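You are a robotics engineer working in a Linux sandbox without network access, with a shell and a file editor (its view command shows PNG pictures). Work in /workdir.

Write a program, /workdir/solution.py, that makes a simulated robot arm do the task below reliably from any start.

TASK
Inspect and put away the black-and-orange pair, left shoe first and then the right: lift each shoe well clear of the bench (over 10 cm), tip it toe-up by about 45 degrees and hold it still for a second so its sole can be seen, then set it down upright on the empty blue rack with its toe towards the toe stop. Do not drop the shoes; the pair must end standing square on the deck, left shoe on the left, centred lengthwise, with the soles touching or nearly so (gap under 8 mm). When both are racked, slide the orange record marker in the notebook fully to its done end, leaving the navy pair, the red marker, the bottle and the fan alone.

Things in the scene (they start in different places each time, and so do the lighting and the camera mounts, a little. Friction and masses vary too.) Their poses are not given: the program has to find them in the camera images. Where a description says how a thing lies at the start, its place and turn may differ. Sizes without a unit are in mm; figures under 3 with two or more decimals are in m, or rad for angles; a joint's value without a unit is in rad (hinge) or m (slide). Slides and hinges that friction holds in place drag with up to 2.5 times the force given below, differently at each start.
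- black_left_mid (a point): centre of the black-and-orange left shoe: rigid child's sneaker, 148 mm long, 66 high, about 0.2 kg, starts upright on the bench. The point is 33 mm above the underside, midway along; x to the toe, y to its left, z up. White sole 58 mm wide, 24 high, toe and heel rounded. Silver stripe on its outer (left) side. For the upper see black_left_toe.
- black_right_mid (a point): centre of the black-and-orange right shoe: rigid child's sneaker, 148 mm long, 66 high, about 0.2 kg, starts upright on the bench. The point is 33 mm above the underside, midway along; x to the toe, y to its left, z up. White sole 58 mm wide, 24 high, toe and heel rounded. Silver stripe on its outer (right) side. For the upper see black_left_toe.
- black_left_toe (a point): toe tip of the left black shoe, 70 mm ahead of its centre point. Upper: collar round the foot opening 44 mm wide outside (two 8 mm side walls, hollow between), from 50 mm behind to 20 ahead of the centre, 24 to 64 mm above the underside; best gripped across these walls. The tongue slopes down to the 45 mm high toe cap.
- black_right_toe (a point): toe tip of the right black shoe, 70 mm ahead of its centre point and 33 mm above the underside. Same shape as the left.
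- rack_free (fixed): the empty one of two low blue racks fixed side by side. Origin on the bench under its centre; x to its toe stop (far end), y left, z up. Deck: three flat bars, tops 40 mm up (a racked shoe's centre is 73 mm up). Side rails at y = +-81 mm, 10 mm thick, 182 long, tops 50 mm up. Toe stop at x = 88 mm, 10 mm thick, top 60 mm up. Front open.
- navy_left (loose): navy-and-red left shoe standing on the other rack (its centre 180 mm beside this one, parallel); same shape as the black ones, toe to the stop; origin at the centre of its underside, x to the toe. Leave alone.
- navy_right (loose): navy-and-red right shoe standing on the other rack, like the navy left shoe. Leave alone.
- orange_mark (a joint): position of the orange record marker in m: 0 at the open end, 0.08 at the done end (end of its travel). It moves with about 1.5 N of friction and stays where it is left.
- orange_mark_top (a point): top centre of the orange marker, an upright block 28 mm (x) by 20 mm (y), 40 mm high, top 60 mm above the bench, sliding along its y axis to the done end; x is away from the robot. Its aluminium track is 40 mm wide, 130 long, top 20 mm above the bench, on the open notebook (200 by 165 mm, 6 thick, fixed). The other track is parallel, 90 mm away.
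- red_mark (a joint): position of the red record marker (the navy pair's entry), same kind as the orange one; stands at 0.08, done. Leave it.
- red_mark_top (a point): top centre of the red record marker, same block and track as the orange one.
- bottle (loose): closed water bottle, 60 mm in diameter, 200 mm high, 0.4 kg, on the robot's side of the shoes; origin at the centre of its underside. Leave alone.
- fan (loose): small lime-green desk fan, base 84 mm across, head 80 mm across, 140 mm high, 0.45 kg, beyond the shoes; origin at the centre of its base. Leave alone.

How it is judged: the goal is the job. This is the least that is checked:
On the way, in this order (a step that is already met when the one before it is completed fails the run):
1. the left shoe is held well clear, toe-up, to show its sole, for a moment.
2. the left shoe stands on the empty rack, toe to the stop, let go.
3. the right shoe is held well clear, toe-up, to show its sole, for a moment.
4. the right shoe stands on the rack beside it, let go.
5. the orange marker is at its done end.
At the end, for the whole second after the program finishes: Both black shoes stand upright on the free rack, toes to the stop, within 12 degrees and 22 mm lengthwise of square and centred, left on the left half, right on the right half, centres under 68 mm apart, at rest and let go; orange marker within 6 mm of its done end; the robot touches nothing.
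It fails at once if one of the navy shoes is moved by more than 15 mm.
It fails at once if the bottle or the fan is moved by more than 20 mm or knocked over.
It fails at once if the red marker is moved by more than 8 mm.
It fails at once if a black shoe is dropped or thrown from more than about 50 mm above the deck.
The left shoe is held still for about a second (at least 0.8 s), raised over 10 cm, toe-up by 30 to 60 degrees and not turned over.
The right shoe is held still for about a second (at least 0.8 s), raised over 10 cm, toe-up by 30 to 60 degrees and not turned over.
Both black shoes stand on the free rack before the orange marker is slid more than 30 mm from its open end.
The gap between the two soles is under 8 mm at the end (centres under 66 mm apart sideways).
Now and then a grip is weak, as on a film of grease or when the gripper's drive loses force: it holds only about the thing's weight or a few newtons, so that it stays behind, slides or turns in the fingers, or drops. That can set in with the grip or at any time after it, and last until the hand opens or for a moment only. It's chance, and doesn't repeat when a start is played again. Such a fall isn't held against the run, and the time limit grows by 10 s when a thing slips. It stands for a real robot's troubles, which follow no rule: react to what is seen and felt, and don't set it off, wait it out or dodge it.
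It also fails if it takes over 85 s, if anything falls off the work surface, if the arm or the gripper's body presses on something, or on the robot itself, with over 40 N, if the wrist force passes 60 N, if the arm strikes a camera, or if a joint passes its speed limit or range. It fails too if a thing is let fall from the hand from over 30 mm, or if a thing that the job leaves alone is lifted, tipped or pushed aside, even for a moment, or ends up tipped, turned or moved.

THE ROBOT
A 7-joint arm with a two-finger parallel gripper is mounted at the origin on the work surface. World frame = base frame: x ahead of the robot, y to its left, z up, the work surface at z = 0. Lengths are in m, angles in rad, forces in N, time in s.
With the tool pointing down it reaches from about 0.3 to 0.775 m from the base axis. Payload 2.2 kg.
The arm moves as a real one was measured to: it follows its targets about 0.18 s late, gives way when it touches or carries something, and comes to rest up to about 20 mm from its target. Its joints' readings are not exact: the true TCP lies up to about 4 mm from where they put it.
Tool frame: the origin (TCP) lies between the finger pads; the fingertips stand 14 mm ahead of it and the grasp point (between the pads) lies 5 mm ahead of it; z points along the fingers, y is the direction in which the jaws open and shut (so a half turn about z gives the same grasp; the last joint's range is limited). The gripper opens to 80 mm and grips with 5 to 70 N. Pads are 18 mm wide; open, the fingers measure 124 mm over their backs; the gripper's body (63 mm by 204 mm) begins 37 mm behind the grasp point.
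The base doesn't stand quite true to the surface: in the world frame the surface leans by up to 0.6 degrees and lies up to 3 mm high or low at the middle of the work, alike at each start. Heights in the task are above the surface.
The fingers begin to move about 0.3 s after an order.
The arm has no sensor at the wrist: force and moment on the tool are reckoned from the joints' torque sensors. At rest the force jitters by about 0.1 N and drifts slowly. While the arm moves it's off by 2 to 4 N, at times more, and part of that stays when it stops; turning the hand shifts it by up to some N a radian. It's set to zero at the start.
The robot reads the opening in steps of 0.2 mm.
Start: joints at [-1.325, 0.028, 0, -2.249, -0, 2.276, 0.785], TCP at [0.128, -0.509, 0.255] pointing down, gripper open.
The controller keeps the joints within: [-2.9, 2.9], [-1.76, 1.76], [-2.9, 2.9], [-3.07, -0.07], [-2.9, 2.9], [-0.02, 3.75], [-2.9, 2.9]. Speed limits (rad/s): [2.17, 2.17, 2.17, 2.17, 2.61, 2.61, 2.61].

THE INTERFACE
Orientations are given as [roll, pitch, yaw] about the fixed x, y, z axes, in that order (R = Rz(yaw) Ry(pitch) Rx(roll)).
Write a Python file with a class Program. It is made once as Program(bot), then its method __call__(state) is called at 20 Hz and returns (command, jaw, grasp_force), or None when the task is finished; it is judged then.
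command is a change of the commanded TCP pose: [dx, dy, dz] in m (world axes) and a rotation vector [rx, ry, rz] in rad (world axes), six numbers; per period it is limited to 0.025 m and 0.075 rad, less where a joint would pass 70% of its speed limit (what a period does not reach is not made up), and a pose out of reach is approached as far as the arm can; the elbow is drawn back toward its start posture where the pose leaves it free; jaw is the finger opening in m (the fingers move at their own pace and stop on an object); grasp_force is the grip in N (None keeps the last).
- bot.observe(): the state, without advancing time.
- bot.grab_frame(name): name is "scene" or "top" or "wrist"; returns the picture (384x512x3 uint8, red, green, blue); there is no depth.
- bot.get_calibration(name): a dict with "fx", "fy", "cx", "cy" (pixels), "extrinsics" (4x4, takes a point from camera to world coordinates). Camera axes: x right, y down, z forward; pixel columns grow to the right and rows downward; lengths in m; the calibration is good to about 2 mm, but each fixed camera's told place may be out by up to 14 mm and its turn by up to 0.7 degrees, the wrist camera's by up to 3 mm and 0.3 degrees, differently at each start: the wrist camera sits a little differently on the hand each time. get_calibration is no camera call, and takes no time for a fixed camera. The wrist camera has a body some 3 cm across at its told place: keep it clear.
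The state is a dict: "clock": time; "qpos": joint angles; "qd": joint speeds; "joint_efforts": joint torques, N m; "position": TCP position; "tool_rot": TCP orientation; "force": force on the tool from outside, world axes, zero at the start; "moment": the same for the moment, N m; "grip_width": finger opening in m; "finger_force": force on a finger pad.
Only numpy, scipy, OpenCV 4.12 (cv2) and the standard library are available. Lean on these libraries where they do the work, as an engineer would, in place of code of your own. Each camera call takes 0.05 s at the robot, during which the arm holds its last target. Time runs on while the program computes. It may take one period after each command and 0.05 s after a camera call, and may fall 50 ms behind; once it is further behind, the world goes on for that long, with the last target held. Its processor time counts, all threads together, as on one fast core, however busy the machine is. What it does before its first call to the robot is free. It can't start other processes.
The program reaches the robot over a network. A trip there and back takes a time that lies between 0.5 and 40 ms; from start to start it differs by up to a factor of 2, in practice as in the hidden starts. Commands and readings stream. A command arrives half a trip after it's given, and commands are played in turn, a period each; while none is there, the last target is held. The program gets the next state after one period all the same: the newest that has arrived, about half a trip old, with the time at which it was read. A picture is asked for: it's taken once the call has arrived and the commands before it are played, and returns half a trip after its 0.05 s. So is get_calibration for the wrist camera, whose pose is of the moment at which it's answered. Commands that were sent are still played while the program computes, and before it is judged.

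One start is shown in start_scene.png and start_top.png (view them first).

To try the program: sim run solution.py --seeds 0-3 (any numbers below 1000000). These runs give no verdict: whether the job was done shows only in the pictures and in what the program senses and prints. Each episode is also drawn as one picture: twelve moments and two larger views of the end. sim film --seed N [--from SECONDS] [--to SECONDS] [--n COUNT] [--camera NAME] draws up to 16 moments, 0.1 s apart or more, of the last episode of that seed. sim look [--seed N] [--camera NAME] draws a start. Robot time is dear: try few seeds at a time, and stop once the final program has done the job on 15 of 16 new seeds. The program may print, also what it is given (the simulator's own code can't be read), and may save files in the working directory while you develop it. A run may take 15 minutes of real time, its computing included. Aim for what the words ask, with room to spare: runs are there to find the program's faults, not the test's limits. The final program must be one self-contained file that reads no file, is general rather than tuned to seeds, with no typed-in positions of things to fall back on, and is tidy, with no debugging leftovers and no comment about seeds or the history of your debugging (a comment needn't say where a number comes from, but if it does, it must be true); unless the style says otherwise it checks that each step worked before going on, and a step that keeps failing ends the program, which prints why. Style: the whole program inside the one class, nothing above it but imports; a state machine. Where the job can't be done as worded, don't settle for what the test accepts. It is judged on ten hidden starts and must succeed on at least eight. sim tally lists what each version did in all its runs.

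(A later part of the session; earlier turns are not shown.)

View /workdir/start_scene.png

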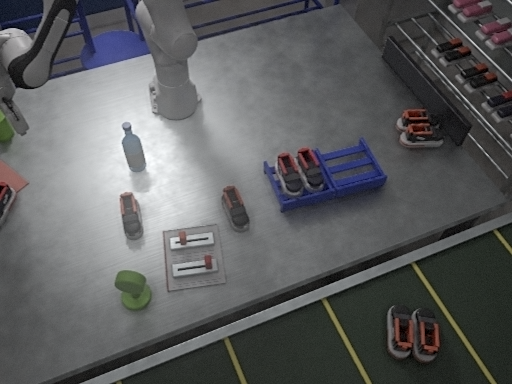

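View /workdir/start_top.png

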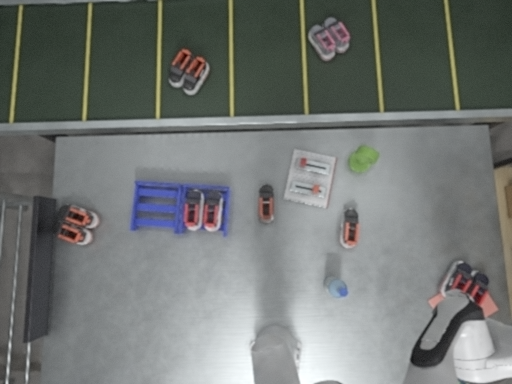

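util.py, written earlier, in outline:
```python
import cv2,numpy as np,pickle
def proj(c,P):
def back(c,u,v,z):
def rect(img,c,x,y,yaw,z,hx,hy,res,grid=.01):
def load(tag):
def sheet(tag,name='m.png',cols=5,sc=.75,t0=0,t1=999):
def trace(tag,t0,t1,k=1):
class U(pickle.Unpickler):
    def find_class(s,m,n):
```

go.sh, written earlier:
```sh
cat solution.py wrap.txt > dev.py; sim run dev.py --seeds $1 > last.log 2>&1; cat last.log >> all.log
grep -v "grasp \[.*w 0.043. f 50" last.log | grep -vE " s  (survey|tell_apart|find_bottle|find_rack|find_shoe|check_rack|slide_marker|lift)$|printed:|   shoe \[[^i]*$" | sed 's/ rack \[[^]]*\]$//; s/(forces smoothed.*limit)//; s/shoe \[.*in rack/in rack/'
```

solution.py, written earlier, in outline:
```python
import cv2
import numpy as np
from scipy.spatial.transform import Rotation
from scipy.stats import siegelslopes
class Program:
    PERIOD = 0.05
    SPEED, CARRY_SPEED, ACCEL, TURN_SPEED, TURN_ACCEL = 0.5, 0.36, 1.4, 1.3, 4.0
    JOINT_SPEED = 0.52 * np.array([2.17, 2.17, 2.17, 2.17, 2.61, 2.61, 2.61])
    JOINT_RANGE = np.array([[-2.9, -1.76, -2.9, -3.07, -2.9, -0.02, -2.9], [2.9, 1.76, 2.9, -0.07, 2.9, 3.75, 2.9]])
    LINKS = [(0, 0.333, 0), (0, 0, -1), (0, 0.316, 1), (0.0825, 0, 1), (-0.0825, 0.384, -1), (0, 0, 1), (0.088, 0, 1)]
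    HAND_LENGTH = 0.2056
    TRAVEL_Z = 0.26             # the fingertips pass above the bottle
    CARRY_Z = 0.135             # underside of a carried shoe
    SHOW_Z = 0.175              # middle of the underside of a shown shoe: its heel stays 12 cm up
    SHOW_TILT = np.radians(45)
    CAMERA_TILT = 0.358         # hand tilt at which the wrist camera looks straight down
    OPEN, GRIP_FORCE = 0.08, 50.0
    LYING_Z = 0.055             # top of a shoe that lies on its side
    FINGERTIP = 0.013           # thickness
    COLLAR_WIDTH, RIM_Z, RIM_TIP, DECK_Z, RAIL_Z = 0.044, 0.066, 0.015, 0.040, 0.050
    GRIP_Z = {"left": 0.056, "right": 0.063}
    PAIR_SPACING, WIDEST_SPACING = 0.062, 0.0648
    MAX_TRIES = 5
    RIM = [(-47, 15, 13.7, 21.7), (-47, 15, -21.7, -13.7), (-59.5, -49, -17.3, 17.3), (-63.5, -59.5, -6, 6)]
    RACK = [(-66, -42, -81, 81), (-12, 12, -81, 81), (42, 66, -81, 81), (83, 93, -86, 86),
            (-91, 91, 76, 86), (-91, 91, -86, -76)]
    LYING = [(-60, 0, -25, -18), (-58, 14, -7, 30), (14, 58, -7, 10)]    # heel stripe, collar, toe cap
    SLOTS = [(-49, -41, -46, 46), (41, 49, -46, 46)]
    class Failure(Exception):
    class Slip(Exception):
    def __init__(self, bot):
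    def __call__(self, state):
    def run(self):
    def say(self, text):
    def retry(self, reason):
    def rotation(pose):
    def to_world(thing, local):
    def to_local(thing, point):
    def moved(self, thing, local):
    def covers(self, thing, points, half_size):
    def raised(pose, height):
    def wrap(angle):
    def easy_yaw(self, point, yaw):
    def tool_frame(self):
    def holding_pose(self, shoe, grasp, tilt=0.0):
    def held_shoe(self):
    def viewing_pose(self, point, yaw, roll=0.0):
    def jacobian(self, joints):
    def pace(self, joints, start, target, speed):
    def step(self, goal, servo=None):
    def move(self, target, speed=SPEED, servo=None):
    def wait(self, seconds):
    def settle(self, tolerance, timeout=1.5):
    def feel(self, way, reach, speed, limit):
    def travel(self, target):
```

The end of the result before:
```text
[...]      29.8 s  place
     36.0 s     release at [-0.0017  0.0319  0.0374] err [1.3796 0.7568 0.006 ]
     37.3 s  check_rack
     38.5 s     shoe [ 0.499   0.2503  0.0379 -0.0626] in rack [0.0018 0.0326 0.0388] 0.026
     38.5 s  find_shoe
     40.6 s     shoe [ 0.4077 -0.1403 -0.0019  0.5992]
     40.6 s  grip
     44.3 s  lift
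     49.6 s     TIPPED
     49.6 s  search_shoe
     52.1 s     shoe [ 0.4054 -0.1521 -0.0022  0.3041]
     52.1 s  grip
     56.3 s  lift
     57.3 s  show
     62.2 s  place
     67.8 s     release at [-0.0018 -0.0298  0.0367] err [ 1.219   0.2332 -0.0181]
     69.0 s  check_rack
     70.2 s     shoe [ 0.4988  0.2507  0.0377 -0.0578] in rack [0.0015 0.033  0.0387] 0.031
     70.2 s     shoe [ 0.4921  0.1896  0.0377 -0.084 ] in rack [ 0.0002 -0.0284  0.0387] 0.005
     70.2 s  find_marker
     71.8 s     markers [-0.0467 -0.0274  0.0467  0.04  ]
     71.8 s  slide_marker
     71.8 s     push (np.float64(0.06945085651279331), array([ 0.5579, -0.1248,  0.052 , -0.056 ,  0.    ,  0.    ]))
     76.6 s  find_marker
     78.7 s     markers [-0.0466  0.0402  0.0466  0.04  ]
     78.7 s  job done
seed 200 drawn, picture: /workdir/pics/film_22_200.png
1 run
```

```bash
cd /workdir; cat > tip.txt <<'E'
    MAX_TRIES = 12
    def lift(s):
        s.n = getattr(s, "n", 0) + 1
        if s.n > 3 or s.state["clock"] > 70: return "done"
        yield from s.move(s.lifted, .25)
        spot = s.free_spot(0.15 if s.n == 1 else 0.1); spot[3] = np.arctan2(spot[1], spot[0]) + 0.2
        end = s.holding_pose(spot, s.grasp); sign = 1 if s.n % 2 else -1
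        yield from s.carry(s.raised(end, .135)); yield from s.move(s.raised(end, .12) + [0,0,0,0,0,sign*1.55]); yield from s.move(s.raised(s.goal, -.055))
        yield from s.wait(.3)
        s.holding = False; s.jaw = .08; s.shoes[s.side] = s.held_shoe()
        yield from s.wait(.9)
        yield from s.move(s.raised(s.goal, .12))
        s.say("   TIPPED")
        return "search_shoe"
    def locate_lying(s, *a):
        p = Base.locate_lying(s, *a); s.say(f"   lying {p}"); return p
E
cat solution.py wrap.txt tip.txt > devtip.py; sim run devtip.py --seeds 13 > last.log; grep -vE "measured|plan room" last.log
```

```text
seed 13: ran (48.85 s, 0.42 s of it while the program computed)
  peaks (forces smoothed over 0.04 s; joint_speed as a share of its limit): {'wrist_N': 10.86, 'joint_speed': 0.58}
  printed:
    TAG 19116_798
      0.0 s  survey
      0.0 s  tell_apart
      2.5 s     shoe [ 0.5455 -0.2813  0.0025 -0.0725]
      2.5 s     stripe 1 2.23
      2.5 s  find_bottle
      2.5 s  find_rack
      4.2 s  find_shoe
      6.3 s     shoe [ 0.5422 -0.2859 -0.0009 -0.0709]
      6.3 s  grip
      9.7 s  lift
     15.6 s     TIPPED
     15.6 s  search_shoe
     18.0 s     shoe [ 0.5475 -0.3563 -0.0004  0.2136]
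     18.0 s  grip
     22.3 s  lift
     28.3 s     TIPPED
     28.3 s  search_shoe
     30.8 s     shoe [ 0.5325 -0.3997 -0.0001 -0.8985]
     30.8 s  grip
     34.9 s  lift
     38.5 s  recover
     38.5 s  left shoe: the grip has lost force
     38.6 s  set_down
     41.6 s     release at [ 0.0162 -0.5913 -0.0023] err [-5.5124  2.3745  0.0384]
     43.0 s  find_shoe
     44.2 s     shoe [ 0.5341 -0.3996 -0.0006 -0.4394]
     44.2 s  grip
     47.5 s  lift
     47.5 s  job done
seed 13 drawn, picture: /workdir/pics/film_23_13.png
1 run
```

```bash
cd /workdir; cat > tip.txt <<'E'
    MAX_TRIES = 12
    def lift(s):
        s.n = getattr(s, "n", 0) + 1
        if s.n > 3 or s.state["clock"] > 66: return "done"
        yield from s.move(s.lifted, .25)
        spot = s.free_spot(0.15); spot[3] = np.arctan2(spot[1], spot[0]) + 0.2
        end = s.holding_pose(spot, s.grasp); sign = 1 if s.n % 2 else -1
        yield from s.carry(s.raised(end, .135)); yield from s.move(s.raised(end, .12) + [0,0,0,0,0,sign*1.55]); yield from s.move(s.raised(s.goal, -.06) + [0,0,0,0,0,sign*.4])
        yield from s.wait(.3)
        s.holding = False; s.jaw = .08; s.shoes[s.side] = s.held_shoe()
        yield from s.wait(.9)
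        yield from s.move(s.raised(s.goal, .12))
        s.say("   TIPPED")
        return "search_shoe"
    def locate_lying(s, *a):
        p = Base.locate_lying(s, *a); s.say(f"   lying {p}"); return p
E
python3 - <<'E'
t=open('/workdir/tip.txt').read()
i=t.index("    def lift");j=t.index("    def locate_lying")
t=t[:i]+'''    def grip(s):
        s.n = getattr(s, "n", 0) + 1
        if s.n > 4 or s.state["clock"] > 66: return "done"
        sh = s.shoes[s.side]; sign = -1 if s.n % 2 else 1; s.jaw = 0.0
        a = np.r_[s.to_world(sh, [-0.008, -sign*0.048, 0.068]), sh[3], 0, 0]; b = np.r_[s.to_world(sh, [-0.008, sign*0.06, 0.062]), sh[3], 0, 0]
        yield from s.move(s.raised(a, .1)); yield from s.move(a, .2); yield from s.settle(.003, .6)
        yield from s.move(b, .2); yield from s.wait(.3)
        s.shoes[s.side] = s.moved(sh, [0, sign*.07, 0]); s.jaw = .08
        s.say("   TIPPED")
        return "search_shoe"
'''+t[j:]
open('/workdir/tip.txt','w').write(t)
E
cat solution.py wrap.txt tip.txt > devtip.py; sim run devtip.py --seeds 13 > last.log; grep -vE "measured|plan room" last.log
```

```text
seed 13: ran (29.0 s, 0.18 s of it while the program computed)
  peaks (forces smoothed over 0.04 s; joint_speed as a share of its limit): {'wrist_N': 2.36, 'joint_speed': 0.51}
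  printed:
    TAG 19205_282
      0.0 s  survey
      0.0 s  tell_apart
      2.5 s     shoe [ 0.5455 -0.2813  0.0025 -0.0725]
      2.5 s     stripe 1 2.23
      2.5 s  find_bottle
      2.5 s  find_rack
      4.2 s  find_shoe
      6.3 s     shoe [ 0.5422 -0.2859 -0.0009 -0.0709]
      6.3 s  grip
      9.6 s     TIPPED
      9.6 s  search_shoe
     11.7 s     shoe [ 0.5345 -0.3837 -0.0009  0.1223]
     11.7 s  grip
     14.9 s     TIPPED
     14.9 s  search_shoe
     17.0 s     shoe [ 0.5263 -0.2894 -0.0014  0.0612]
     17.0 s  grip
     20.3 s     TIPPED
     20.3 s  search_shoe
     22.3 s     shoe [ 0.5325 -0.3888 -0.0012  0.2334]
     22.3 s  grip
     25.6 s     TIPPED
     25.6 s  search_shoe
     27.7 s     shoe [ 0.5137 -0.2967 -0.0014  0.1546]
     27.7 s  grip
     27.7 s  job done
seed 13 drawn, picture: /workdir/pics/film_24_13.png
1 run
```

```bash
cd /workdir; cat > tip.txt <<'E'
    MAX_TRIES = 12
    def lift(s):
        s.n = getattr(s, "n", 0) + 1
        if s.n > 3 or s.state["clock"] > 70: return "done"
        yield from s.move(s.lifted, .25)
        out = -np.sign(s.to_local(s.rack, s.navy)[1])
        if s.n == 2:
            spot = s.moved(s.rack, [-0.02, out*0.097, 0.11])
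            yield from s.carry(s.holding_pose(spot, s.grasp)); yield from s.settle(.003)
            s.holding = False; s.jaw = .08
        else:
            yield from s.carry(s.holding_pose(np.array([.40, -.0, .15, 1.6]), s.grasp))
            for c in s.move(s.raised(s.holding_pose(s.slot(), s.grasp), .095), s.CARRY_SPEED):
                if s.goal[1] > 0.314: s.holding = False; s.jaw = 0.05
                yield c
            s.jaw = .08
        s.shoes[s.side] = s.held_shoe()
        yield from s.wait(.7)
        s.say("   TIPPED")
        return "search_shoe"
    def locate_lying(s, *a):
        p = Base.locate_lying(s, *a); s.say(f"   lying {p}"); return p
E
cat solution.py wrap.txt tip.txt > devtip.py; sim run devtip.py --seeds 201 > last.log; grep -vE "measured|plan room" last.log; python3 -c "
from util import *
import re
sheet(re.search('TAG (.*)',open('last.log').read())[1],t0=12,cols=5,sc=.7)"
```

View /workdir/m.png

```text
seed 201: ran (27.33 s, 0.72 s of it while the program computed)
  peaks (forces smoothed over 0.04 s; joint_speed as a share of its limit): {'wrist_N': 3.34, 'joint_speed': 0.58}
  printed:
    TAG 19263_591
      0.0 s  survey
      0.0 s  tell_apart
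      2.7 s     shoe [ 0.4954 -0.2778 -0.0032  0.2224]
      2.7 s     stripe 1 0.86
      4.2 s     shoe [ 0.4715 -0.1295 -0.0015 -0.341 ]
      4.2 s     stripe 1 2.27
      4.2 s  find_bottle
      4.2 s  find_rack
      6.2 s  find_shoe
      8.6 s     shoe [ 0.4686 -0.1297 -0.0033 -0.3344]
      8.6 s  grip
     11.9 s  lift
     18.5 s     TIPPED
     18.5 s  search_shoe
     20.2 s     shoe None
     20.2 s     shoe None
     20.2 s     lying None
     21.6 s     shoe [0.4921 0.7272 0.0016 1.164 ]
     21.6 s     shoe [0.4921 0.7272 0.0016 1.164 ]
     21.6 s     lying None
     23.0 s     shoe None
     23.0 s     shoe None
     23.0 s     lying None
     24.5 s     shoe None
     24.5 s     shoe None
     24.5 s     lying None
     25.9 s     shoe None
     25.9 s     shoe None
     25.9 s     lying None
     25.9 s  giving up: the left shoe is not found upright or on its side
seed 201 drawn, picture: /workdir/pics/film_25_201.png
1 run
```

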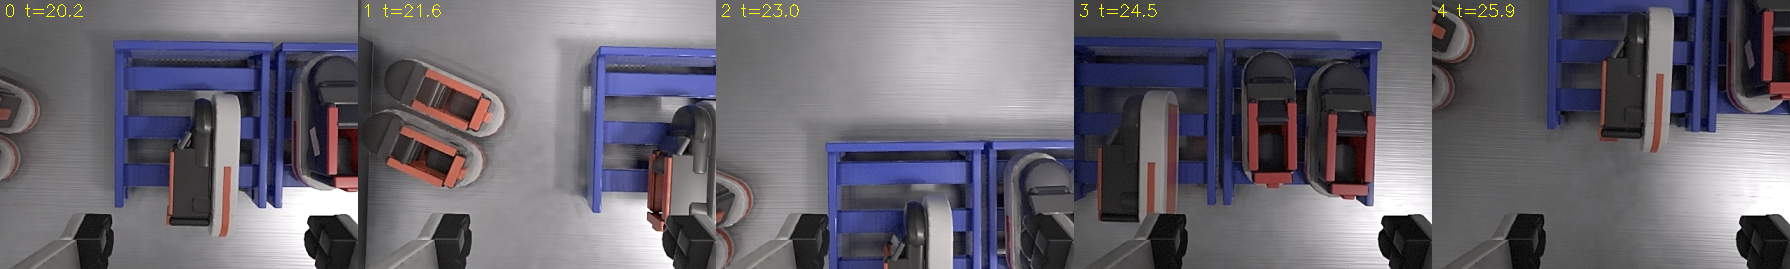

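```bash
cd /workdir; cat > t12.py <<'E'
from util import *
from solution import Program
P=Program.__new__(Program);o=[]
W=[r for r in load('19263_591') if r[0]=='wrist' and r[1]['clock']>20];W=[W[0],W[4]]+[r for r in load('17943_23') if r[0]=='wrist' and r[1]['clock']>32][:2]
for w in W:
  v=(w[2].astype('f4'),w[3]);g=np.array([.45,.45,.04,0])
  o.append(P.upper_colour(P.plan_view(v,g,.055,(.19,.19),.001)[0])*255)
  for z in(0,.04):
    g[2]=z
    for sign in(1,-1):
      out=[(x0,x1,*sorted((sign*y0,sign*y1))) for x0,x1,y0,y1 in P.LYING]
      print(z,sign,P.search(v,P.upper_colour,out,.055,g,.12,np.arange(-np.pi,np.pi,.1),ignore=[(np.array([.46,.29,0,0]),.08)]))
    print(P.locate_lying(v,g,.12,[(np.array([.46,.29,0,0]),.08)]))
cv2.imwrite('m.png',np.uint8(np.hstack(o)))
E
python3 t12.py
```

View /workdir/m.png

```text
0 1 (array([ 0.348 ,  0.564 ,  0.    , -0.0416]), 0.6636284589767456)
0 -1 (array([0.338 , 0.33  , 0.    , 0.6584]), 0.6342277526855469)
None
0.04 1 (array([ 0.418 ,  0.458 ,  0.04  , -0.0416]), 0.6064017415046692)
0.04 -1 (array([0.35  , 0.36  , 0.04  , 0.7584]), 0.5920649766921997)
(array([ 0.419 ,  0.457 ,  0.04  , -0.0616]), 1)
0 1 (array([ 0.412 ,  0.45  ,  0.    , -0.0416]), 0.5120255947113037)
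0 -1 (array([ 0.392 ,  0.458 ,  0.    , -2.6416]), 0.4946907162666321)
None
0.04 1 (array([ 0.416 ,  0.456 ,  0.04  , -0.0416]), 0.5531878471374512)
0.04 -1 (array([0.374 , 0.462 , 0.04  , 2.9584]), 0.5069690942764282)
(array([ 0.415 ,  0.456 ,  0.04  , -0.0216]), 1)
0 1 (array([0.398 , 0.472 , 0.    , 0.0584]), 0.6407902240753174)
0 -1 (array([0.392 , 0.5   , 0.    , 0.2584]), 0.5381760001182556)
(array([0.3969, 0.4729, 0.    , 0.0984]), 1)
0.04 1 (array([0.41  , 0.462 , 0.04  , 0.0584]), 0.6910080909729004)
0.04 -1 (array([ 0.41  ,  0.476 ,  0.04  , -0.1416]), 0.5369404554367065)
(array([0.4101, 0.461 , 0.04  , 0.0384]), 1)
0 1 (array([0.396 , 0.456 , 0.    , 0.1584]), 0.5661426186561584)
0 -1 (array([0.346 , 0.454 , 0.    , 3.0584]), 0.5374654531478882)
None
0.04 1 (array([0.408 , 0.462 , 0.04  , 0.0584]), 0.6254110336303711)
0.04 -1 (array([0.33  , 0.57  , 0.04  , 0.3584]), 0.6027750968933105)
(array([0.4079, 0.463 , 0.04  , 0.0784]), 1)
```

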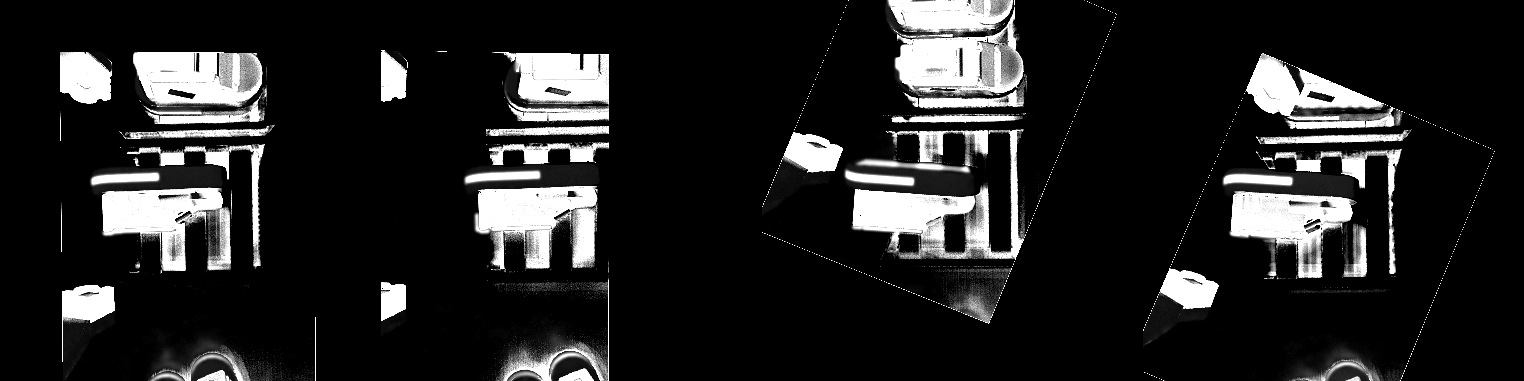

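```bash
cd /workdir && cat -n solution.py | sed -n 1,430p
```

```bash
cd /workdir && cat -n solution.py | sed -n '431,900p'
```

```bash
cd /workdir && cat t12.py; cat tip.txt; cat wrap.txt; cat go.sh; cat util.py; cat ed.py; sim tally
```

```text
     1	import cv2
     2	import numpy as np
     3	from scipy.spatial.transform import Rotation
     4	from scipy.stats import siegelslopes
     5	
     6	
     7	class Program:
     8	    """Inspects and racks the black-and-orange shoes, then slides the orange marker.
     9	
    10	    A state machine: each state is a generator method that yields robot commands
    11	    and returns the name of the next state. A slip interrupts any state that holds
    12	    a shoe and leads to `recover`.
    13	
    14	    A hand pose is [x, y, z, yaw, tilt, roll]: all angles zero is fingers down with
    15	    the camera ahead, and a positive tilt tips a held shoe toe-up.
    16	    The pose of a thing is [x, y, z, yaw] of the centre of its underside.
    17	    A grasp is the TCP's [x, z, tilt] in the shoe's frame.
    18	    """
    19	
    20	    PERIOD = 0.05
    21	    SPEED, CARRY_SPEED, ACCEL, TURN_SPEED, TURN_ACCEL = 0.5, 0.36, 1.4, 1.3, 4.0
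    22	    JOINT_SPEED = 0.52 * np.array([2.17, 2.17, 2.17, 2.17, 2.61, 2.61, 2.61])
    23	    JOINT_RANGE = np.array([[-2.9, -1.76, -2.9, -3.07, -2.9, -0.02, -2.9], [2.9, 1.76, 2.9, -0.07, 2.9, 3.75, 2.9]])
    24	    # Modified Denavit-Hartenberg rows (a, d, sine of the twist), and the TCP's distance along the last axis.
    25	    LINKS = [(0, 0.333, 0), (0, 0, -1), (0, 0.316, 1), (0.0825, 0, 1), (-0.0825, 0.384, -1), (0, 0, 1), (0.088, 0, 1)]
    26	    HAND_LENGTH = 0.2056
    27	
    28	    TRAVEL_Z = 0.26             # the fingertips pass above the bottle
    29	    CARRY_Z = 0.135             # underside of a carried shoe
    30	    SHOW_Z = 0.175              # middle of the underside of a shown shoe: its heel stays 12 cm up
    31	    SHOW_TILT = np.radians(45)
    32	    CAMERA_TILT = 0.358         # hand tilt at which the wrist camera looks straight down
    33	    OPEN, GRIP_FORCE = 0.08, 50.0
    34	    LYING_Z = 0.055             # top of a shoe that lies on its side
    35	    FINGERTIP = 0.013           # thickness
    36	    COLLAR_WIDTH, RIM_Z, RIM_TIP, DECK_Z, RAIL_Z = 0.044, 0.066, 0.015, 0.040, 0.050
    37	    # The right shoe is held higher, so that only a thin fingertip goes between the two collars.
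    38	    GRIP_Z = {"left": 0.056, "right": 0.063}
    39	    PAIR_SPACING, WIDEST_SPACING = 0.062, 0.0648
    40	    MAX_TRIES = 5
    41	
    42	    # Outlines seen from above, as rectangles (x0, x1, y0, y1) in mm.
    43	    RIM = [(-47, 15, 13.7, 21.7), (-47, 15, -21.7, -13.7), (-59.5, -49, -17.3, 17.3), (-63.5, -59.5, -6, 6)]
    44	    RACK = [(-66, -42, -81, 81), (-12, 12, -81, 81), (42, 66, -81, 81), (83, 93, -86, 86),
    45	            (-91, 91, 76, 86), (-91, 91, -86, -76)]
    46	    LYING = [(-60, 0, -25, -18), (-58, 14, -7, 30), (14, 58, -7, 10)]    # heel stripe, collar, toe cap
    47	    SLOTS = [(-49, -41, -46, 46), (41, 49, -46, 46)]
    48	
    49	    class Failure(Exception):
    50	        """A step that cannot be completed; ends the program."""
    51	
    52	    class Slip(Exception):
    53	        """The grip has weakened, or the shoe has moved in it."""
    54	
    55	    def __init__(self, bot):
    56	        cv2.setNumThreads(1)
    57	        self.bot = bot
    58	        self.state = bot.observe()
    59	        roll, pitch, yaw = self.state["tool_rot"]
    60	        self.goal = np.r_[self.state["position"], yaw, -pitch, self.wrap(roll - np.pi)]
    61	        self.trim, self.corrections = np.zeros(6), np.zeros(6)
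    62	        self.sent = [np.r_[self.goal, self.corrections]] * 5
    63	        self.expected = self.sent[:2]
    64	        self.jaw = self.OPEN
    65	        self.lens = bot.get_calibration("wrist")
    66	        self.mount = np.linalg.inv(self.tool_frame()) @ self.lens["extrinsics"]
    67	        self.side = "left"
    68	        self.shoes, self.shown, self.tries = {}, set(), {}
    69	        self.holding, self.least_force = False, 0.0
    70	        self.aim = np.array([-0.003, 0, 0])     # offset of the slots in the rack's frame
    71	        self.machine = self.run()
    72	
    73	    def __call__(self, state):
    74	        self.state = state
    75	        return next(self.machine, None)
    76	
    77	    def run(self):
    78	        name = "survey"
    79	        while name != "done":
    80	            self.say(name)
    81	            try:
    82	                name = yield from getattr(self, name)()
    83	            except self.Slip as reason:
    84	                self.trouble, name = f"{self.side} shoe: {reason}", "recover"
    85	            except self.Failure as reason:
    86	                self.say(f"giving up: {reason}")
    87	                return
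    88	        self.say("job done")
    89	
    90	    def say(self, text):
    91	        print(f"{self.state['clock']:5.1f} s  {text}")
    92	
    93	    def retry(self, reason):
    94	        """Counts a failed step, and ends the program if it keeps failing."""
    95	        self.say(reason)
    96	        self.tries[reason] = self.tries.get(reason, 0) + 1
    97	        if self.tries[reason] >= self.MAX_TRIES:
    98	            raise self.Failure(f"{reason}, {self.MAX_TRIES} times")
    99	
   100	    # ------------------------------------------------------------------ geometry
   101	
   102	    @staticmethod
   103	    def rotation(pose):
   104	        pose = np.asarray(pose)
   105	        return Rotation.from_euler("xyz", np.stack([np.pi + pose[..., 5], -pose[..., 4], pose[..., 3]], -1))
   106	
   107	    @staticmethod
   108	    def to_world(thing, local):
   109	        return thing[:3] + np.asarray(local) @ Rotation.from_euler("z", thing[3]).as_matrix().T
   110	
   111	    @staticmethod
   112	    def to_local(thing, point):
   113	        return (np.asarray(point)[..., :3] - thing[:3]) @ Rotation.from_euler("z", thing[3]).as_matrix()
   114	
   115	    def moved(self, thing, local):
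   116	        return np.r_[self.to_world(thing, local), thing[3]]
   117	
   118	    def covers(self, thing, points, half_size):
   119	        return (np.abs(self.to_local(thing, points)[..., :2]) < half_size).all(-1)
   120	
   121	    @staticmethod
   122	    def raised(pose, height):
   123	        return np.r_[pose[:2], pose[2] + height, pose[3:]]
   124	
   125	    @staticmethod
   126	    def wrap(angle):
   127	        return (angle + np.pi) % (2 * np.pi) - np.pi
   128	
   129	    def easy_yaw(self, point, yaw):
   130	        """The same heading, counted so that the last joint is nearest the middle of its range."""
   131	        middle = np.arctan2(point[1], point[0]) + np.pi / 4
   132	        return middle + self.wrap(yaw - middle)
   133	
   134	    def tool_frame(self):
   135	        frame = np.eye(4)
   136	        frame[:3, :3] = Rotation.from_euler("xyz", self.state["tool_rot"]).as_matrix()
   137	        frame[:3, 3] = self.state["position"]
   138	        return frame
   139	
   140	    def holding_pose(self, shoe, grasp, tilt=0.0):
   141	        """Hand pose that holds a shoe at a pose, tipped toe-up by a tilt."""
   142	        offset = Rotation.from_euler("yz", [-tilt, shoe[3]]).apply([grasp[0], 0, grasp[1]])
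   143	        return np.r_[shoe[:3] + offset, shoe[3], tilt + grasp[2], 0]
   144	
   145	    def held_shoe(self):
   146	        """Pose of the shoe in the hand, taken as level."""
   147	        hand = np.r_[self.state["position"], self.goal[3]]
   148	        return self.moved(hand, [-self.grasp[0], 0, -self.grasp[1]])
   149	
   150	    def viewing_pose(self, point, yaw, roll=0.0):
   151	        """Hand pose at travel height with a point in the middle of the wrist picture."""
   152	        tilt = np.interp(np.linalg.norm(point[:2]), [0.36, 0.5], [0, self.CAMERA_TILT])
   153	        pose = np.r_[0, 0, self.TRAVEL_Z, yaw, tilt, roll]
   154	        turn = self.rotation(pose)
   155	        eye, axis = pose[:3] + turn.apply(self.mount[:3, 3]), turn.apply(self.mount[:3, 2])
   156	        pose[:2] = (point[:3] - eye - axis * (point[2] - eye[2]) / axis[2])[:2]
   157	        return pose
   158	
   159	    def jacobian(self, joints):
   160	        frame, frames = np.eye(4), []
   161	        for (a, d, twist), c, s in zip(self.LINKS, np.cos(joints), np.sin(joints)):
   162	            flat = 1 - abs(twist)
   163	            frame = frame @ [[c, -s, 0, a], [s * flat, c * flat, -twist, -d * twist],
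   164	                             [s * twist, c * twist, flat, d * flat], [0, 0, 0, 1]]
   165	            frames.append(frame)
   166	        axes, origins = np.array(frames)[:, :3, 2:].transpose(2, 0, 1)
   167	        return np.vstack([np.cross(axes, origins[-1] + self.HAND_LENGTH * axes[-1] - origins).T, axes.T])
   168	
   169	    # -------------------------------------------------------------------- motion
   170	
   171	    def pace(self, joints, start, target, speed):
   172	        """Times at evenly spaced phases of a smooth move within hand and joint speeds, and the final joints."""
   173	        count = 12
   174	        poses = start + np.outer(1 - np.cos(np.linspace(0, np.pi, count + 1)), target - start) / 2
   175	        turns = self.rotation(poses)
   176	        length, angle = np.linalg.norm((target - start).reshape(2, 3), axis=1)
   177	        duration = max(np.pi / 2 * max(length / speed, angle / self.TURN_SPEED),
   178	                       np.pi * np.sqrt(max(length / self.ACCEL, angle / self.TURN_ACCEL) / 2), self.PERIOD)
   179	        spans = []
   180	        for twist in np.hstack([np.diff(poses[:, :3], axis=0), (turns[1:] * turns[:-1].inv()).as_rotvec()]):
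   181	            jacobian = self.jacobian(joints)
   182	            change = jacobian.T @ np.linalg.solve(jacobian @ jacobian.T + 1e-4 * np.eye(6), twist)
   183	            spans.append(max(duration / count, np.abs(change / self.JOINT_SPEED).max()))
   184	            joints = joints + change
   185	        spans = np.maximum(spans, np.convolve(spans, [0.35, 0.3, 0.35], "same"))
   186	        return np.r_[0, np.cumsum(spans)], joints
   187	
   188	    def step(self, goal, servo=None):
   189	        """One period towards a goal.
   190	
   191	        The hand is compared with a model of the arm's lag, allowing for corrections still under way.
   192	        With `servo` (a weight for each axis) the error is trimmed out; without, the trim fades and
   193	        only a gross error is made up.
   194	        """
   195	        if self.holding and self.state["grip_width"] < self.COLLAR_WIDTH - 0.006:
   196	            raise self.Slip("it has left the fingers")
   197	        if self.holding and self.state["finger_force"] < self.least_force:
   198	            raise self.Slip("the grip has lost force")
   199	        self.sent = self.sent[1:] + [np.r_[goal, self.corrections]]
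   200	        older, old = self.expected
   201	        self.expected = [old, 1.48 * old - 0.63 * older + 0.06 * self.sent[0] + 0.09 * self.sent[1]]
   202	        pose, arrived = self.expected[1].reshape(2, 6)
   203	        actual = Rotation.from_euler("xyz", self.state["tool_rot"])
   204	        error = np.r_[pose[:3] - self.state["position"], (self.rotation(pose) * actual.inv()).as_rotvec()]
   205	        error -= self.corrections - arrived
   206	        slack = np.repeat([0.018, 0.07], 3)
   207	        if servo is None:
   208	            trim, gross = -0.1 * self.trim, 0.15 * (error - np.clip(error, -slack, slack))
   209	        else:
   210	            trim, gross = 0.22 * np.clip(error, -slack / 2, slack / 2) * np.r_[servo, [max(servo)] * 3], 0
   211	        self.trim = np.clip(self.trim + trim, -slack / 2, slack / 2)
   212	        self.corrections = self.corrections + trim + gross
   213	        turn = (self.rotation(goal) * self.rotation(self.goal).inv()).as_rotvec()
   214	        command = np.r_[goal[:3] - self.goal[:3], turn] + trim + gross
   215	        self.goal = np.array(goal)
   216	        yield command, self.jaw, self.GRIP_FORCE
   217	
   218	    def move(self, target, speed=SPEED, servo=None):
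   219	        """Straight move with smooth ends."""
   220	        start = self.goal
   221	        times, _ = self.pace(self.state["qpos"], start, target, speed)
   222	        ticks = np.linspace(0, times[-1], int(times[-1] / self.PERIOD) + 2)[1:]
   223	        for phase in np.interp(ticks, times, np.linspace(0, np.pi, len(times))):
   224	            yield from self.step(start + (target - start) * (1 - np.cos(phase)) / 2, servo)
   225	
   226	    def wait(self, seconds):
   227	        for _ in range(round(seconds / self.PERIOD)):
   228	            yield from self.step(self.goal, (0, 0, 0))
   229	
   230	    def settle(self, tolerance, timeout=1.5):
   231	        """Brings the hand to rest within a tolerance of its goal; returns the error that is left."""
   232	        for _ in range(round(timeout / self.PERIOD)):
   233	            yield from self.step(self.goal, (1, 1, 1))
   234	            error = np.linalg.norm(self.goal[:3] - self.state["position"])
   235	            if error < tolerance and np.abs(self.state["qd"]).max() < 0.025:
   236	                break
   237	        return error
   238	
   239	    def feel(self, way, reach, speed, limit):
   240	        """Creeps along a direction until something pushes back, then eases off; returns whether it did."""
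   241	        way = np.asarray(way, float)
   242	        resting, touched = self.state["force"] @ way, False
   243	        for _ in range(int(reach / speed / self.PERIOD)):
   244	            yield from self.step(self.goal + np.r_[way * speed * self.PERIOD, 0, 0, 0], 1 - np.abs(way))
   245	            touched = resting - self.state["force"] @ way > limit
   246	            if touched:
   247	                break
   248	        overshoot = (self.goal[:3] - self.state["position"]) @ way
   249	        yield from self.move(self.goal - np.r_[way * overshoot, 0, 0, 0], servo=(0, 0, 0))
   250	        return touched
   251	
   252	    def travel(self, target):
   253	        """Takes the empty hand up to travel height and over to a pose."""
   254	        if self.goal[2] < self.TRAVEL_Z - 0.03:
   255	            yield from self.move(np.r_[self.goal[:2], self.TRAVEL_Z, self.goal[3:]])
   256	        yield from self.move(target)
   257	
   258	    def look_at(self, thing, local, roll=0.0, keep_yaw=False):
   259	        """A wrist picture, at rest, of a point on a thing."""
   260	        yaw = self.goal[3] if keep_yaw else thing[3]
   261	        yield from self.travel(self.viewing_pose(self.to_world(thing, local), yaw, roll))
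   262	        yield from self.wait(0.45)
   263	        return self.wrist_view()
   264	
   265	    def carry(self, target):
   266	        """Moves the held shoe to a pose, as low as the things on the way allow."""
   267	        obstacles = self.obstacles(self.side)
   268	        ends = min(self.clearance(pose, obstacles, self.grasp) for pose in (self.goal, target))
   269	        if self.clearance(np.linspace(self.goal, target, 16), obstacles, self.grasp) < min(0.02, ends - 0.003):
   270	            for pose in (self.goal, target):
   271	                yield from self.move(np.r_[pose[:2], self.TRAVEL_Z + 0.04, pose[3], self.grasp[2], 0], self.CARRY_SPEED)
   272	        yield from self.move(target, self.CARRY_SPEED)
   273	
   274	    def lower_onto(self, spot):
   275	        """Brings the held shoe down until it rests on a spot."""
   276	        end = self.holding_pose(spot, self.grasp)
   277	        low = self.raised(end, np.clip(self.goal[2] - end[2], 0, 0.03))
   278	        blocked = self.clearance(np.linspace(self.goal, low, 10), self.obstacles(self.side), self.grasp) < 0.02
   279	        if blocked and self.goal[2] > low[2] + 0.05:
   280	            yield from self.carry(self.raised(end, self.CARRY_Z - spot[2]))
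   281	        yield from self.move(low, 0.25, (1, 1, 0))
   282	        yield from self.wait(0.2)
   283	        if low[2] > end[2] + 0.005:
   284	            yield from self.feel([0, 0, -1], 0.075, 0.04, 5)
   285	        self.shoes[self.side] = np.r_[self.held_shoe()[:2], spot[2:]]
   286	
   287	    def release(self, opening):
   288	        """Opens the fingers and draws them straight up, clear of the shoe."""
   289	        self.holding, self.jaw = False, opening
   290	        yield from self.wait(0.45 + 5 * max(opening - self.state["grip_width"], 0))
   291	        yield from self.move(np.r_[self.goal[:2], self.TRAVEL_Z, self.goal[3:]], 0.4, (0, 0, 0))
   292	        self.jaw = self.OPEN
   293	
   294	    # ----------------------------------------------------------------- clearance
   295	
   296	    def obstacles(self, *without):
   297	        """Things as upright rounded boxes: (pose, half length, half width, rounding, height)."""
   298	        things = {"bottle": (self.bottle, 0, 0, 0.030, 0.165), "cap": (self.bottle, 0, 0, 0.017, 0.2),
   299	                  "fan": (self.fan, 0, 0, 0.047, 0.14), "tracks": (self.notebook, 0.059, 0.05, 0, 0.06),
   300	                  "navy pair": (self.navy, 0.066, 0.056, 0, 0.106), "navy rack": (self.navy, 0.093, 0.086, 0, 0.06),
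   301	                  "rack": (self.rack, 0.093, 0.086, 0, 0.06), "notebook": (self.notebook, 0.1, 0.083, 0, 0.006)}
   302	        things.update({side: (shoe, 0.045, 0, 0.029, shoe[2] + self.RIM_Z) for side, shoe in self.shoes.items()})
   303	        return [shape for name, shape in things.items() if name not in without]
   304	
   305	    def distance(self, points, obstacles):
   306	        """Distance from each point to the nearest obstacle."""
   307	        nearest = np.inf
   308	        for pose, half_x, half_y, rounding, height in obstacles:
   309	            outside = np.maximum(np.abs(self.to_local(pose, points)[..., :2]) - [half_x, half_y], 0)
   310	            aside, above = np.linalg.norm(outside, axis=-1) - rounding, points[..., 2] - height
   311	            gap = np.hypot(np.maximum(aside, 0), np.maximum(above, 0)) + np.minimum(np.maximum(aside, above), 0)
   312	            nearest = np.minimum(nearest, gap)
   313	        return nearest
   314	
   315	    def clearance(self, poses, obstacles, grasp=None):
   316	        """Least distance from hand, camera, wrist and any held shoe to the obstacles."""
   317	        poses = np.atleast_2d(poses)
   318	        balls = [(x, y, z, 0) for x in (-0.0315, -0.011, 0.011, 0.0315) for y in np.linspace(-0.102, 0.102, 11)
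   319	                 for z in (-0.032, -0.098) if abs(x) > 0.03 or abs(y) > 0.1]
   320	        balls += [(0, side * (self.jaw / 2 + 0.008), z, 0.011) for side in (-1, 1) for z in (0.003, -0.02)]
   321	        balls += [(0, 0, -0.14, 0.048), (0, 0, -0.2, 0.048), (0.06, 0, -0.135, 0.035), (*self.mount[:3, 3], 0.024)]
   322	        if grasp is not None:
   323	            to_tool = self.rotation([0, 0, 0, 0, grasp[2], 0]).inv()
   324	            balls += [(*to_tool.apply([x - grasp[0], 0, 0.027 - grasp[1]]), 0.032) for x in (-0.045, 0, 0.045)]
   325	        balls = np.array(balls)
   326	        turns = self.rotation(poses).as_matrix()
   327	        points = poses[:, None, :3] + np.einsum("nij,bj->nbi", turns, balls[:, :3])
   328	        hand = self.distance(points, obstacles) - balls[:, 3]
   329	        axis = turns[:, :, 2]
   330	        across = np.cross(axis, poses[:, :3] * [1, 1, 0])
   331	        across /= np.linalg.norm(across, axis=1, keepdims=True)
   332	        wrist = poses[:, :3] - self.HAND_LENGTH * axis + self.LINKS[-1][0] * np.cross(axis, across)
   333	        wrist = self.distance(np.array([wrist + side * across for side in (-0.06, 0, 0.06)]), obstacles) - 0.055
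   334	        return min(hand.min(), wrist.min())
   335	
   336	    # -------------------------------------------------------------------- vision
   337	
   338	    def wrist_view(self):
   339	        image = self.bot.grab_frame("wrist")
   340	        self.state = self.bot.observe()
   341	        return image.astype(np.float32), dict(self.lens, extrinsics=self.tool_frame() @ self.mount)
   342	
   343	    def top_view(self):
   344	        return self.bot.grab_frame("top").astype(np.float32), self.bot.get_calibration("top")
   345	
   346	    @staticmethod
   347	    def warmth(image):
   348	        return np.maximum(image[..., 0] - np.maximum(image[..., 1], image[..., 2]), 0)
   349	
   350	    @staticmethod
   351	    def blueness(image):
   352	        return np.maximum(image[..., 2] - np.maximum(image[..., 0], image[..., 1]), 0)
   353	
   354	    @staticmethod
   355	    def darkness(image):
   356	        """How much darker than their surroundings narrow things are."""
   357	        return cv2.morphologyEx(np.log(image[..., 0] + 20), cv2.MORPH_BLACKHAT, np.ones((13, 13)))
   358	
   359	    def rim_colour(self, image):
   360	        """Orange of the rim's top, without the darker lining below it."""
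   361	        warmth = self.warmth(image)
   362	        rim_red = np.percentile(image[..., 0][warmth >= 0.6 * warmth.max()], 60)
   363	        return warmth * np.clip(image[..., 0] / max(rim_red, 1) * 2 - 0.8, 0, 1)
   364	
   365	    def upper_colour(self, image):
   366	        """Black or orange: all of a shoe but its white sole."""
   367	        value = image.max(-1)
   368	        dark = np.clip((0.8 - value / max(np.median(value[value > 0]), 1)) * 4, 0, 1) * (value > 0)
   369	        return np.maximum(dark, np.clip(self.warmth(image) / 40, 0, 1))
   370	
   371	    @staticmethod
   372	    def sample(view, points):
   373	        """The picture's colours at a 2D array of world points (black where unseen)."""
   374	        image, camera = view
   375	        frame = camera["extrinsics"]
   376	        seen = (points - frame[:3, 3]) @ frame[:3, :3]
   377	        pixels = seen[..., :2] / seen[..., 2:] * [camera["fx"], camera["fy"]] + [camera["cx"], camera["cy"]]
   378	        return cv2.remap(image, pixels.astype(np.float32), None, cv2.INTER_LINEAR)
   379	
   380	    def plan_view(self, view, thing, height, half_size, step):
   381	        """The picture laid on a level plane over a thing (x along columns), and the plane's points."""
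   382	        x, y = np.meshgrid(*(np.arange(-round(half / step), round(half / step) + 1) * step for half in half_size))
   383	        points = self.to_world(thing, np.dstack([x, y, np.full_like(x, height)]))
   384	        return self.sample(view, points), points
   385	
   386	    @staticmethod
   387	    def along_ray(view, point, height):
   388	        """Where the line of sight through a point meets another height."""
   389	        eye = view[1]["extrinsics"][:3, 3]
   390	        return eye + (point - eye) * (height - eye[2]) / (point[2] - eye[2])
   391	
   392	    @staticmethod
   393	    def blobs(mask, least):
   394	        """Masks of the connected regions with at least so many pixels, largest first."""
   395	        _, labels, stats, _ = cv2.connectedComponentsWithStats(mask.astype(np.uint8))
   396	        areas = stats[1:, cv2.CC_STAT_AREA]
   397	        return [labels == i + 1 for i in np.argsort(-areas)[:12] if areas[i] >= least]
   398	
   399	    @staticmethod
   400	    def draw(outline, half_size, step):
   401	        """An outline drawn on the grid of plan_view, with soft edges."""
   402	        x, y = (np.arange(-round(half / step), round(half / step) + 1) for half in half_size)
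   403	        picture = np.zeros((len(y), len(x)), np.float32)
   404	        for x0, x1, y0, y1 in np.array(outline) / 1000 / step:
   405	            cover = np.outer(np.clip(np.minimum(y - y0, y1 - y) + 0.5, 0, 1),
   406	                             np.clip(np.minimum(x - x0, x1 - x) + 0.5, 0, 1))
   407	            picture = np.minimum(picture + cover.astype(np.float32), 1)
   408	        return picture
   409	
   410	    def search(self, view, colour, outline, height, guess, reach, turns, step=0.002, ignore=()):
   411	        """Best match of an outline around a guess, leaving out (pose, half size) areas; returns pose and score."""
   412	        size = np.abs(outline).max() / 1000 + 0.008
   413	        template = self.draw(outline, (size, size), step)
   414	        picture, points = self.plan_view(view, guess, height, (size + reach,) * 2, step)
   415	        picture, half = colour(picture), len(template) // 2
   416	        for thing, half_size in ignore:
   417	            picture[self.covers(thing, points, half_size)] = 0
   418	        best = (guess, -1.0)
   419	        for turn in turns:
   420	            warp = cv2.getRotationMatrix2D((half, half), -np.degrees(turn), 1)
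   421	            scores = cv2.matchTemplate(picture, cv2.warpAffine(template, warp, template.shape), cv2.TM_CCOEFF_NORMED)
   422	            _, score, _, (column, row) = cv2.minMaxLoc(scores)
   423	            if score > best[1]:
   424	                best = (np.r_[points[row + half, column + half, :2], guess[2], guess[3] + turn], score)
   425	        return best
   426	
   427	    def refine(self, view, colour, outline, height, pose, step):
   428	        """Aligns an outline finely; its apparent size gives its height. Returns pose and score."""
   429	        margin = 10
   430	        size = np.abs(outline).reshape(-1, 2, 2).max((0, 2)) / 1000 + 0.006
```

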